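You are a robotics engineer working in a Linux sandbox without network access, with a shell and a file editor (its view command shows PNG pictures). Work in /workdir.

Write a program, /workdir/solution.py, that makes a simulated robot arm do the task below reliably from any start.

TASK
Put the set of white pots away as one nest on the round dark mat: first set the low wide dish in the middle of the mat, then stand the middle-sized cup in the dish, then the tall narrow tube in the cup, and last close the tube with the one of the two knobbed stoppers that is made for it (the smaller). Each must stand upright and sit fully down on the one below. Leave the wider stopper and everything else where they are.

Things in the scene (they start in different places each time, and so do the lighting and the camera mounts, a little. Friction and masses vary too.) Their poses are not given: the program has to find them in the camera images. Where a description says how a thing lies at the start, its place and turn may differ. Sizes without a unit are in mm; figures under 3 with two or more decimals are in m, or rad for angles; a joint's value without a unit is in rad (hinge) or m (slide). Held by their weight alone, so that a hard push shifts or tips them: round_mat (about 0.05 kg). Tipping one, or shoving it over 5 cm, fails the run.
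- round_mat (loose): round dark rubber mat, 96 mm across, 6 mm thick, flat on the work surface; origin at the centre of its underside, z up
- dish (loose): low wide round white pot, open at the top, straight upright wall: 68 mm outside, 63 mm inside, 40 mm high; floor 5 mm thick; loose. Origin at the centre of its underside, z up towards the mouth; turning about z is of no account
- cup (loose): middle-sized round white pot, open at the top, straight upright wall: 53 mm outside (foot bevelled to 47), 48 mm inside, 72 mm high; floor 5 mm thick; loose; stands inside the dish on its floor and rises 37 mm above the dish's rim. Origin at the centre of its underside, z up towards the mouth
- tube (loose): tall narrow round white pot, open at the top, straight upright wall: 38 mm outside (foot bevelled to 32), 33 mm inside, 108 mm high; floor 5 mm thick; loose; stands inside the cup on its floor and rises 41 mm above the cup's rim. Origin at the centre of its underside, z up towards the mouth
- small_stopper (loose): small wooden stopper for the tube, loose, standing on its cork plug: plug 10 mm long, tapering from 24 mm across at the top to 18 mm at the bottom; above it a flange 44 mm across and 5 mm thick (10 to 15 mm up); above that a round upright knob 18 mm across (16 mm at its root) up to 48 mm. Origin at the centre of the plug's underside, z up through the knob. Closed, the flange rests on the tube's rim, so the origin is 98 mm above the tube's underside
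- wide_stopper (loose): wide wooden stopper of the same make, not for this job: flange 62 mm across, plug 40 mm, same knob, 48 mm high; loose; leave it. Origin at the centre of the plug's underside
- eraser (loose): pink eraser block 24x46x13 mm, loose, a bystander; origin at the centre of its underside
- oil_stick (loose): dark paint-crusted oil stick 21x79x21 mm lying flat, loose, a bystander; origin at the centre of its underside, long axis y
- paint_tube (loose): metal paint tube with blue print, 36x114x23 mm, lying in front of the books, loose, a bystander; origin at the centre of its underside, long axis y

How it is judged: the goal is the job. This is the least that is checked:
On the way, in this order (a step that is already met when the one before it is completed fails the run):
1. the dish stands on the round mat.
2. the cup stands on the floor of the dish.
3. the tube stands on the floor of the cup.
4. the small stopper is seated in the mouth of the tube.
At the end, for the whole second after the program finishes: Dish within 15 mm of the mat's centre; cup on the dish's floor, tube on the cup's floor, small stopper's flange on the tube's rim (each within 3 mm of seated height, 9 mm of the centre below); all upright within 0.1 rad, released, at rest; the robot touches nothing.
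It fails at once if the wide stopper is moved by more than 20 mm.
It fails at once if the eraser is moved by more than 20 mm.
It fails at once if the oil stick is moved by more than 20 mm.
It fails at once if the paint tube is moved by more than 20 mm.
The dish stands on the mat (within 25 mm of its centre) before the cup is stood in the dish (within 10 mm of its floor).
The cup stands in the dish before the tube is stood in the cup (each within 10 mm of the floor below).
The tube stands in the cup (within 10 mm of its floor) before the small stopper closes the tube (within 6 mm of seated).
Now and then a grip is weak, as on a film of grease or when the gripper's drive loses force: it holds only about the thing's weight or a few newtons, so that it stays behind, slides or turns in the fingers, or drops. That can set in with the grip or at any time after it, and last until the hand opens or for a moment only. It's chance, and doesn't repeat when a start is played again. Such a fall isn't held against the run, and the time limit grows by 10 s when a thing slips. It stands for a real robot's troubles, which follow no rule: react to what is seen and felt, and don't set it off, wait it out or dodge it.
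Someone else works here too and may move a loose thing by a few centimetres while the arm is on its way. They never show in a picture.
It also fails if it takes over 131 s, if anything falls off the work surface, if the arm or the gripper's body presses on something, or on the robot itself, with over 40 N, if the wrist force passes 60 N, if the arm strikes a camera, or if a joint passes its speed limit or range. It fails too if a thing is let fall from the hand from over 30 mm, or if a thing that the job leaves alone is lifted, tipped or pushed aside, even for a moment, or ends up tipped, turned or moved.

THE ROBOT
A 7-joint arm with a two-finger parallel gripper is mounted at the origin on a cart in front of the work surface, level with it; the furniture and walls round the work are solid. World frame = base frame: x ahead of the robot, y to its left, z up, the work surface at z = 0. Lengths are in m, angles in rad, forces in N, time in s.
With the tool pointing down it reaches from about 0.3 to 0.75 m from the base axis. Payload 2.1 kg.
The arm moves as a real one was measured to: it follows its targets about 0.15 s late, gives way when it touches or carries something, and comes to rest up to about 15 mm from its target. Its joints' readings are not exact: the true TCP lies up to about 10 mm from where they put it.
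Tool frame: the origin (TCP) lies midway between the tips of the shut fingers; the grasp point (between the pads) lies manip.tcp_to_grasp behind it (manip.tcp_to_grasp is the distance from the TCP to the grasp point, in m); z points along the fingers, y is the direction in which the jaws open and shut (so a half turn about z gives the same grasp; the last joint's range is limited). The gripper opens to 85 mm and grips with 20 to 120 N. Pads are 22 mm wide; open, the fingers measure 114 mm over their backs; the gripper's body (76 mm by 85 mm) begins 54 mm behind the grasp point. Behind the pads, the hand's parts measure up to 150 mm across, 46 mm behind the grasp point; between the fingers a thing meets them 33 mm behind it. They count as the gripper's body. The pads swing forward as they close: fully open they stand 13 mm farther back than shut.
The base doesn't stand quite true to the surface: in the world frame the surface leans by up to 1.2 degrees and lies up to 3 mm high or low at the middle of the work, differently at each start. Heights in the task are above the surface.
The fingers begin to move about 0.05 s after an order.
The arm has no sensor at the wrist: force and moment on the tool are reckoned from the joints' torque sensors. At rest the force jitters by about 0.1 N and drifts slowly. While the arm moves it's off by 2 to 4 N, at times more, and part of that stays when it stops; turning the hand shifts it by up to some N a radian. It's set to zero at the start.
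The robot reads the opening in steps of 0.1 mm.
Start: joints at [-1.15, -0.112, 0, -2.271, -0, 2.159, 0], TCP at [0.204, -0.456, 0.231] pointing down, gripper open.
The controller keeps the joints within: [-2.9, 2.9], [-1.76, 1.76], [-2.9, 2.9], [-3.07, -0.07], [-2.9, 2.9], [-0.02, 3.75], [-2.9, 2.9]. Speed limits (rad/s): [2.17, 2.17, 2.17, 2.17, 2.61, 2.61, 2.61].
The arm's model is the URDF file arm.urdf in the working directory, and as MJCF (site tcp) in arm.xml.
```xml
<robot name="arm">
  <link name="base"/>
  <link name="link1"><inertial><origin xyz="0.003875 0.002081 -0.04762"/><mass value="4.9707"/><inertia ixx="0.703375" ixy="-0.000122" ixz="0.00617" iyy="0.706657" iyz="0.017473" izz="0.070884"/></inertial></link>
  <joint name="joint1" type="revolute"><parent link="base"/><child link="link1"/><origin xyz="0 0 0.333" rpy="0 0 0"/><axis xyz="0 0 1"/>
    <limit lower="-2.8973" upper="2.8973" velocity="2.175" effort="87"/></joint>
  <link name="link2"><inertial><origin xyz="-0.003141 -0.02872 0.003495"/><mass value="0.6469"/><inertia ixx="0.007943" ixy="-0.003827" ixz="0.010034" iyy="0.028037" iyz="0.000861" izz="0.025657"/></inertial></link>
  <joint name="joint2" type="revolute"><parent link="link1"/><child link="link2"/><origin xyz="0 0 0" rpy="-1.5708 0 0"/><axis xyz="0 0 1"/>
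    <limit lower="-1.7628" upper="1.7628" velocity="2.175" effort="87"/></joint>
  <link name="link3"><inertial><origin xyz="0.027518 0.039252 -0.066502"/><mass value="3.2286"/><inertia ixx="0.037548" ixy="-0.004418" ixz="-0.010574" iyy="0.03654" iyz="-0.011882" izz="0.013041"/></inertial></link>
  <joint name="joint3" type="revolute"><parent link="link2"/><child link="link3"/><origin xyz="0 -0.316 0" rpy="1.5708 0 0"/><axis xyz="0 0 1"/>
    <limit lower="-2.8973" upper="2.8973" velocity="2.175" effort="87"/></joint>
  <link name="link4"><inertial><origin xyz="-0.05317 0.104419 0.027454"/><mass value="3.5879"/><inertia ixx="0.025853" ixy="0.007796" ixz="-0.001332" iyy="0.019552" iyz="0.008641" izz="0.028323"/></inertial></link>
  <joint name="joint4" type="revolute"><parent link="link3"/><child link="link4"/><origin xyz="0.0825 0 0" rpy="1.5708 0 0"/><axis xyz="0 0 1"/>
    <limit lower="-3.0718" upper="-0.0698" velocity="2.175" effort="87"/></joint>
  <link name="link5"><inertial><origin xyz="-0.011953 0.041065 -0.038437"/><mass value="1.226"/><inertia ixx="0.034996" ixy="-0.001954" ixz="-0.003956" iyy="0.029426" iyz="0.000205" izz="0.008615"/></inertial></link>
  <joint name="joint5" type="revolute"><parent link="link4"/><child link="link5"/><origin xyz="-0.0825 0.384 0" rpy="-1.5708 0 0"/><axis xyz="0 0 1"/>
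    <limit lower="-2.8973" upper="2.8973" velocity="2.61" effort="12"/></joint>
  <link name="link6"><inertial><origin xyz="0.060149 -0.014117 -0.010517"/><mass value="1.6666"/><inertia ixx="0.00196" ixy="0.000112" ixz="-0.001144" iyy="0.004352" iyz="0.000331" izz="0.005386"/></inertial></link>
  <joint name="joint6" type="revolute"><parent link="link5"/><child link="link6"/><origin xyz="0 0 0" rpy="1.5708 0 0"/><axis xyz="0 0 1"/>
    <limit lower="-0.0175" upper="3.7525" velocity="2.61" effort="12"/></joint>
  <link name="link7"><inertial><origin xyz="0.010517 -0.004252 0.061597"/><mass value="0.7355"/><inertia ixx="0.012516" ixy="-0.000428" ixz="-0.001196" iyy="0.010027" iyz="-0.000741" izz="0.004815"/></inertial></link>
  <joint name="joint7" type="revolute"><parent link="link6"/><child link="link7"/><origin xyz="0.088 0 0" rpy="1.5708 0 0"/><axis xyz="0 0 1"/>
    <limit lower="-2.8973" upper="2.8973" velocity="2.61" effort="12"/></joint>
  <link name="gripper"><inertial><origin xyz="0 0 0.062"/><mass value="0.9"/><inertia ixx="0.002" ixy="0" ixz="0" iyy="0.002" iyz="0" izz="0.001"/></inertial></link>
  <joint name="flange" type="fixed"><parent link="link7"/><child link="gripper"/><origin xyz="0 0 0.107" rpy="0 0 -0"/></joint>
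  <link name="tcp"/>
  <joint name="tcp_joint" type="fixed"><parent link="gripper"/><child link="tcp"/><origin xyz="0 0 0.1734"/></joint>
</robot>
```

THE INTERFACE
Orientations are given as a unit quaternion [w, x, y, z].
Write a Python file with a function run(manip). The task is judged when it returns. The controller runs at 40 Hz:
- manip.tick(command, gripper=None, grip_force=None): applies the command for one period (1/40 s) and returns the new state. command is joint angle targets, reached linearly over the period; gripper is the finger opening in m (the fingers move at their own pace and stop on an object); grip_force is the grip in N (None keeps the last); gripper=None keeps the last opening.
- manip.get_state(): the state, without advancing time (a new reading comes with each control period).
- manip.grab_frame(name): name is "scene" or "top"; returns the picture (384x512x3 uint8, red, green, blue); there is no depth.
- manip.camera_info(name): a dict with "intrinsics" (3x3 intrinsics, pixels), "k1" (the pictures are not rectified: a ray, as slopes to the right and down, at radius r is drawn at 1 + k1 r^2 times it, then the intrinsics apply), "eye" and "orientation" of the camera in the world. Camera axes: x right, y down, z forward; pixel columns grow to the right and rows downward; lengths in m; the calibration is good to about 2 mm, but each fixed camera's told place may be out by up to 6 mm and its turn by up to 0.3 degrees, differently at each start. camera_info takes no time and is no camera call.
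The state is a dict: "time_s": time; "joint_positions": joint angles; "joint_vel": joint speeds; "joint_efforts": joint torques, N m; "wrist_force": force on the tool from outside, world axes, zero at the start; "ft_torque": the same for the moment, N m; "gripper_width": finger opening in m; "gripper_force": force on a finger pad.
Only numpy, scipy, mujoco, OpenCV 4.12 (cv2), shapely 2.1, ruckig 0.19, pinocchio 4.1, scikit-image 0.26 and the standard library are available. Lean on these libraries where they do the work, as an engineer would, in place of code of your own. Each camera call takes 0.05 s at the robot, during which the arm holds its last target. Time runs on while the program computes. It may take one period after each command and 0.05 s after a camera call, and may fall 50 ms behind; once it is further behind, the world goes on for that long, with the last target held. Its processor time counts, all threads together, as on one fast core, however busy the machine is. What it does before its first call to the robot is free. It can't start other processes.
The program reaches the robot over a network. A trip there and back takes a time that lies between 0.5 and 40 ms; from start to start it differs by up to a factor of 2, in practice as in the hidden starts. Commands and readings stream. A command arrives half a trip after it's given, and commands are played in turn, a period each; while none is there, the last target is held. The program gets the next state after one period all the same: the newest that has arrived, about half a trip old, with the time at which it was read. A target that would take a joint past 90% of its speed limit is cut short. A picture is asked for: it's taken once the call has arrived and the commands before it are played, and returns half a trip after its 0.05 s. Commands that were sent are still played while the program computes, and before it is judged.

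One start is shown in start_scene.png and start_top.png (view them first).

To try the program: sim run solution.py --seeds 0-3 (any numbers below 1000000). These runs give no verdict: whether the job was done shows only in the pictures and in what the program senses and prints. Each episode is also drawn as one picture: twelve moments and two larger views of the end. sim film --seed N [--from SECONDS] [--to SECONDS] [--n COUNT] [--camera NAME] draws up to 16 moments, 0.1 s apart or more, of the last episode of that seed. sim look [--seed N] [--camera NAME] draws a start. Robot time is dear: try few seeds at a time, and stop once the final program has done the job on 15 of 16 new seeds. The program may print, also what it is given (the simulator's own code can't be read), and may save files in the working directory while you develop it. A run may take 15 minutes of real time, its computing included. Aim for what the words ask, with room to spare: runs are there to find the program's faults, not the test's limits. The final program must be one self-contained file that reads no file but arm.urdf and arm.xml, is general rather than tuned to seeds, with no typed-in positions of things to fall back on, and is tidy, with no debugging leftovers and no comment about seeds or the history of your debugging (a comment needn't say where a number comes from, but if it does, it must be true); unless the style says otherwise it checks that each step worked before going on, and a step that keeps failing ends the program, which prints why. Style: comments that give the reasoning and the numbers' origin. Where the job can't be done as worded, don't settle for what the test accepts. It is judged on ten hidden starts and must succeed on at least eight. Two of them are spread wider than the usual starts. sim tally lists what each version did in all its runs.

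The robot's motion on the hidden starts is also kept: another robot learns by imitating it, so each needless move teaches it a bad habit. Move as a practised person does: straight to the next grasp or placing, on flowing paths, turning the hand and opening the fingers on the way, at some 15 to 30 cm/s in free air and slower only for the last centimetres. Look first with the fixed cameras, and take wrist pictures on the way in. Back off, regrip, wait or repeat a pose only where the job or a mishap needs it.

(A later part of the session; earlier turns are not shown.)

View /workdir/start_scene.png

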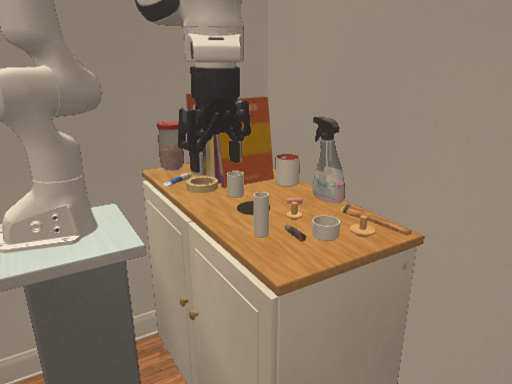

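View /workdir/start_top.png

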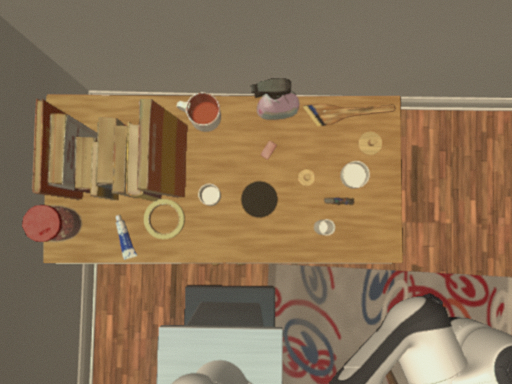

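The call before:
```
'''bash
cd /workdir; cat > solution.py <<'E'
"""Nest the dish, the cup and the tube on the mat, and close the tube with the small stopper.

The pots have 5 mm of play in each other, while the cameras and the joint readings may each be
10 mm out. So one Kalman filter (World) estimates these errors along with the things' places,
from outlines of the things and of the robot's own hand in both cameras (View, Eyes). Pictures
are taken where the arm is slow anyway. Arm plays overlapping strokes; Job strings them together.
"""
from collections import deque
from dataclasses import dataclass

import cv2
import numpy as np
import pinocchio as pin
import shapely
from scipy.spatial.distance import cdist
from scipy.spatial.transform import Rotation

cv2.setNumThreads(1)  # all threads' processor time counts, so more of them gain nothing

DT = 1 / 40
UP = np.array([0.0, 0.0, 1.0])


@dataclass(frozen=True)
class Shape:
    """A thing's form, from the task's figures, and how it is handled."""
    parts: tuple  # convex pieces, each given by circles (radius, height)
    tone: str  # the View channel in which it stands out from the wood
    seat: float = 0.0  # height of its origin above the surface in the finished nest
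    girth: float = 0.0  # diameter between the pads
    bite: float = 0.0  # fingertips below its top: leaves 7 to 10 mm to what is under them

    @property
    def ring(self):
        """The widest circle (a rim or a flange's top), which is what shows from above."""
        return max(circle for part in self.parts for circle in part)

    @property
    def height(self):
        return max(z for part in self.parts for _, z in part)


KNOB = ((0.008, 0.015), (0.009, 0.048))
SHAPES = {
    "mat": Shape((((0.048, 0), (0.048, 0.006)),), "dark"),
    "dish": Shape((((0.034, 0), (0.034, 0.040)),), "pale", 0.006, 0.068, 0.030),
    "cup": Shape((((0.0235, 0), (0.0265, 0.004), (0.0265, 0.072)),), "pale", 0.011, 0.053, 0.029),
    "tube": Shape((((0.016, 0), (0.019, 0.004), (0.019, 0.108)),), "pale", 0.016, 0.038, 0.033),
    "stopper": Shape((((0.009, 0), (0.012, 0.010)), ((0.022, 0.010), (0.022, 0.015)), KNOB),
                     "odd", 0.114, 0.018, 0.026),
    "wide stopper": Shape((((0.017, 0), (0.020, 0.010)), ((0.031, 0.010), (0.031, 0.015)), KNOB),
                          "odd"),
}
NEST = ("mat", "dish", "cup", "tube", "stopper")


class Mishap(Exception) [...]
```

View /workdir/z.png

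```text
0 | 0.17 | mat s 0.98/0.02 | dish s 0.80/0.20 | cup s 0.92/0.08 | tube s 0.94/0.05 | stop s 0.86/0.14 | wide s 0.84/0.16
      | mat s 0.66/0.00 [-1.6 -1.6] | dish s 1.00/0.00 [-0.3 -0.8] | cup s 1.00/0.00 [-0.   0.2] | tube s 0.72/0.00 [-0.   0.7] | stop s 0.39/0.05 [0.4 0.6] | wide s 0.89/0.02 [0.6 0.8] | [ 4.07 -7.71 16.13]
1 | 0.17 | mat s 0.88/0.12 | dish s 0.88/0.12 | cup s 1.00/0.00 | tube s 0.97/0.02 | stop s 0.88/0.12 | wide s 0.83/0.17
      | mat s 0.88/0.12 [2.9 1.3] | dish s 1.00/0.00 [-0.5  0. ] | cup s 1.00/0.00 [-0.3  0.4] | tube s 0.77/0.00 [-0.3  0.3] | stop s 0.94/0.06 [0.  0.7] | wide h 0.14/0.08 [0.1 0.8] | [-1.21 -6.97  4.34]
2 | 0.16 | mat s 0.92/0.08 | dish s 0.97/0.03 | cup s 0.88/0.09 | tube s 0.88/0.11 | stop s 0.88/0.12 | wide s 0.89/0.11
      | mat s 1.00/0.00 [-2.6 -0.2] | dish s 0.84/0.06 [-0.2  0.5] | cup s 0.97/0.03 [-0.6 -1.1] | tube s 0.67/0.00 [-0.1  0. ] | stop s 0.72/0.12 [0.7 1. ] | wide s 0.80/0.00 [0.2 0.2] | [ 3.04  2.07 13.24]
STUCK the mat is nowhere to be seen
3 | 0.02 | mat g 0.44/0.00
      | [0. 0. 0.]
STUCK the mat is nowhere to be seen
4 | 0.02 | mat g 0.38/0.00
      | [0. 0. 0.]
5 | 0.17 | mat s 0.75/0.25 | dish s 0.89/0.11 | cup s 0.95/0.05 | tube s 0.98/0.02 | stop s 0.81/0.19 | wide s 0.86/0.14
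      | mat s 0.97/0.03 [-0.4  1.6] | dish s 0.83/0.03 [-1.5 -1.2] | cup s 1.00/0.00 [-0.7 -0.6] | tube s 1.00/0.00 [-0.3 -0. ] | stop s 0.80/0.00 [0.4 0.5] | wide s 0.95/0.00 [0.7 0.5] | [ 1.26 -0.46 18.08]
STUCK the dish is nowhere to be seen
6 | 0.05 | mat s 0.98/0.02 | dish g 0.70/0.30
      | [-0. -0.  0.]
STUCK the mat is nowhere to be seen
7 | 0.02 | mat g 0.69/0.31
      | [0. 0. 0.]
STUCK the mat is nowhere to be seen
8 | 0.02 | mat g 0.66/0.34
      | [0. 0. 0.]
9 | 0.15 | mat s 0.95/0.05 | dish s 0.92/0.08 | cup s 0.92/0.08 | tube s 0.81/0.17 | stop s 0.81/0.19 | wide s 0.88/0.12
      | mat s 0.91/0.09 [-2.4 -0.5] | dish s 0.61/0.02 [-0.9 -0.8] | cup s 0.78/0.00 [-0.4  0.2] | tube s 0.75/0.00 [-0.3 -0.8] | stop h 0.03/0.11 [ 6.6 -1.7] | wide s 0.84/0.02 [-0.1  0.5] | [ 2.56 -4.11 -0.24]
10 | 0.14 | mat s 0.97/0.03 | dish s 0.94/0.06 | cup s 0.92/0.08 | tube s 0.92/0.08 | stop s 0.94/0.06 | wide s 0.84/0.14
      | mat s 1.00/0.00 [ 0.3 -1.6] | dish s 0.97/0.03 [-0.   0.2] | cup s 0.80/0.00 [-0.7 -0.9] | tube s 0.81/0.00 [-0.2 -0.1] | stop s 0.30/0.00 [0.3 0.5] | wide s 0.95/0.05 [0.7 1. ] | [ 3.72 -2.08  3.78]
STUCK the mat is nowhere to be seen
11 | 0.02 | mat g 0.38/0.00
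      | [0. 0. 0.]
STUCK the mat is nowhere to be seen
12 | 0.02 | mat g 0.38/0.00
      | [0. 0. 0.]
13 | 0.14 | mat s 0.97/0.03 | dish s 0.86/0.14 | cup s 0.97/0.03 | tube s 0.95/0.05 | stop s 0.86/0.14 | wide s 0.89/0.11
      | mat s 0.98/0.02 [-2.  -0.2] | dish s 0.83/0.00 [-0.4 -0.1] | cup s 0.88/0.00 [0.3 1.2] | tube s 0.41/0.00 [-0.2 -0.7] | stop h 0.06/0.25 [-2.5  2.9] | wide s 0.94/0.06 [0.  0.6] | [ 0.93 -1.73  6.91]
14 | 0.15 | mat s 0.98/0.02 | dish s 0.98/0.02 | cup s 0.91/0.09 | tube s 0.98/0.02 | stop s 1.00/0.00 | wide s 0.95/0.05
15 | 0.15 | mat s 1.00/0.00 | dish s 0.83/0.17 | cup s 0.83/0.05 | tube s 0.97/0.03 | stop s 0.97/0.03 | wide s 0.98/0.02
STUCK the mat is nowhere to be seen
16 | 0.02 | mat g 0.39/0.00
17 | 0.15 | mat s 1.00/0.00 | dish s 0.86/0.14 | cup s 0.86/0.14 | tube s 0.91/0.09 | stop s 0.94/0.06 | wide s 0.92/0.08
STUCK the mat is nowhere to be seen
18 | 0.02 | mat g 0.38/0.00
STUCK the mat is nowhere to be seen
19 | 0.02 | mat g 0.44/0.00
STUCK the mat is nowhere to be seen
20 | 0.02 | mat g 0.70/0.30 | mat g 0.70/0.30
STUCK the mat is nowhere to be seen
21 | 0.02 | mat g 0.33/0.00
STUCK the mat is nowhere to be seen
22 | 0.02 | mat g 0.34/0.00
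STUCK the mat is nowhere to be seen
23 | 0.02 | mat g 0.31/0.00
24 | 0.14 | mat s 0.97/0.03 | dish s 0.95/0.00 | cup s 0.95/0.03 | tube s 0.73/0.16 | stop s 0.95/0.05 | wide s 0.92/0.08
STUCK the mat is nowhere to be seen
25 | 0.02 | mat g 0.23/0.00
STUCK the mat is nowhere to be seen
26 | 0.02 | mat g 0.48/0.16
STUCK the mat is nowhere to be seen
27 | 0.02 | mat g 0.33/0.00
28 | 0.14 | mat s 0.94/0.06 | dish s 0.94/0.06 | cup s 0.97/0.03 | tube s 0.88/0.11 | stop s 0.88/0.12 | wide s 0.95/0.05
STUCK the mat is nowhere to be seen
29 | 0.02 | mat g 0.31/0.00
STUCK the mat is nowhere to be seen
30 | 0.02 | mat g 0.25/0.00
STUCK the mat is nowhere to be seen
31 | 0.02 | mat g 0.30/0.00
STUCK the mat is nowhere to be seen
32 | 0.02 | mat g 0.31/0.00
STUCK the mat is nowhere to be seen
33 | 0.02 | mat g 0.30/0.00
34 | 0.14 | mat s 1.00/0.00 | dish s 0.92/0.06 | cup s 0.92/0.08 | tube s 1.00/0.00 | stop s 0.92/0.08 | wide s 0.95/0.05
35 | 0.14 | mat s 0.98/0.02 | dish s 0.88/0.12 | cup s 0.98/0.02 | tube s 0.95/0.05 | stop s 1.00/0.00 | wide s 1.00/0.00
36 | 0.14 | mat s 0.91/0.09 | dish s 0.97/0.03 | cup s 0.97/0.02 | tube s 1.00/0.00 | stop s 0.86/0.14 | wide s 0.78/0.22
STUCK the mat is nowhere to be seen
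37 | 0.02 | mat g 0.31/0.00
38 | 0.14 | mat s 1.00/0.00 | dish s 0.86/0.14 | cup s 0.81/0.14 | tube s 0.94/0.02 | stop s 0.91/0.09 | wide s 0.88/0.12
STUCK the mat is nowhere to be seen
39 | 0.02 | mat g 0.59/0.41 | mat g 0.59/0.41
40 | 0.14 | mat s 1.00/0.00 | dish s 0.80/0.20 | cup s 0.89/0.11 | tube s 0.83/0.11 | stop s 0.94/0.06 | wide s 0.92/0.08
41 | 0.14 | mat s 0.98/0.02 | dish s 0.84/0.16 | cup s 1.00/0.00 | tube s 0.97/0.03 | stop s 0.98/0.02 | wide s 0.97/0.03
STUCK the mat is nowhere to be seen
42 | 0.02 | mat g 0.31/0.00
STUCK the mat is nowhere to be seen
43 | 0.02 | mat g 0.34/0.00
STUCK the mat is nowhere to be seen
44 | 0.02 | mat g 0.38/0.00
45 | 0.15 | mat s 0.72/0.28 | dish s 0.89/0.11 | cup s 0.98/0.02 | tube s 0.97/0.03 | stop s 0.95/0.05 | wide s 0.92/0.08
STUCK the mat is nowhere to be seen
46 | 0.02 | mat g 0.67/0.33
STUCK the dish is nowhere to be seen
47 | 0.04 | mat s 1.00/0.00 | dish g 0.58/0.23
STUCK the mat is nowhere to be seen
48 | 0.02 | mat g 0.31/0.00
STUCK the mat is nowhere to be seen
49 | 0.02 | mat g 0.28/0.00
STUCK the mat is nowhere to be seen
50 | 0.02 | mat g 0.31/0.00
STUCK the mat is nowhere to be seen
51 | 0.02 | mat g 0.72/0.28
STUCK the mat is nowhere to be seen
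52 | 0.02 | mat g 0.34/0.00
STUCK the mat is nowhere to be seen
53 | 0.02 | mat g 0.70/0.30
STUCK the mat is nowhere to be seen
54 | 0.02 | mat g 0.70/0.30 | mat g 0.70/0.30
55 | 0.15 | mat s 0.88/0.12 | dish s 0.80/0.20 | cup s 0.88/0.11 | tube s 0.98/0.02 | stop s 0.98/0.02 | wide s 0.97/0.03
STUCK the mat is nowhere to be seen
56 | 0.02 | mat g 0.33/0.00
STUCK the mat is nowhere to be seen
57 | 0.02 | mat g 0.38/0.00
STUCK the mat is nowhere to be seen
58 | 0.02 | mat g 0.66/0.34
STUCK the mat is nowhere to be seen
59 | 0.02 | mat g 0.31/0.00
60 | 0.15 | mat s 0.97/0.03 | dish s 0.86/0.14 | cup s 0.98/0.02 | tube s 0.81/0.14 | stop s 0.95/0.05 | wide s 0.94/0.06
61 | 0.14 | mat s 0.98/0.02 | dish s 0.92/0.08 | cup s 0.94/0.05 | tube s 0.88/0.12 | stop s 0.89/0.11 | wide s 0.83/0.17
62 | 0.15 | mat s 0.86/0.14 | dish s 0.91/0.09 | cup s 1.00/0.00 | tube s 0.97/0.03 | stop s 0.98/0.02 | wide s 0.95/0.05
STUCK the mat is nowhere to be seen
63 | 0.02 | mat g 0.31/0.00
64 | 0.15 | mat s 0.86/0.14 | dish s 1.00/0.00 | cup s 1.00/0.00 | tube s 0.92/0.06 | stop s 0.97/0.03 | wide s 0.88/0.12
STUCK the mat is nowhere to be seen
65 | 0.02 | mat g 0.31/0.00
STUCK the mat is nowhere to be seen
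66 | 0.02 | mat g 0.38/0.00
STUCK the mat is nowhere to be seen
67 | 0.02 | mat g 0.27/0.00
STUCK the mat is nowhere to be seen
68 | 0.02 | mat g 0.39/0.00
STUCK the mat is nowhere to be seen
69 | 0.02 | mat g 0.33/0.00
STUCK the mat is nowhere to be seen
70 | 0.02 | mat g 0.69/0.31
71 | 0.15 | mat s 0.97/0.03 | dish s 0.94/0.05 | cup s 1.00/0.00 | tube s 1.00/0.00 | stop s 0.89/0.11 | wide s 0.91/0.09
STUCK the mat is nowhere to be seen
72 | 0.02 | mat g 0.36/0.00
STUCK the mat is nowhere to be seen
73 | 0.02 | mat g 0.38/0.00
74 | 0.16 | mat s 0.94/0.06 | dish s 0.88/0.12 | cup s 0.89/0.11 | tube s 0.84/0.12 | stop s 0.92/0.08 | wide s 0.97/0.03
STUCK the mat is nowhere to be seen
75 | 0.02 | mat g 0.30/0.00
76 | 0.16 | mat s 0.95/0.05 | dish s 0.89/0.11 | cup s 0.97/0.03 | tube s 0.91/0.09 | stop s 0.92/0.02 | wide s 0.91/0.09
STUCK the mat is nowhere to be seen
77 | 0.02 | mat g 0.36/0.00
STUCK the mat is nowhere to be seen
78 | 0.03 | mat g 0.53/0.14
79 | 0.16 | mat s 0.98/0.02 | dish s 0.89/0.11 | cup s 0.89/0.11 | tube s 0.94/0.05 | stop s 0.53/0.03 | wide s 0.88/0.12
```

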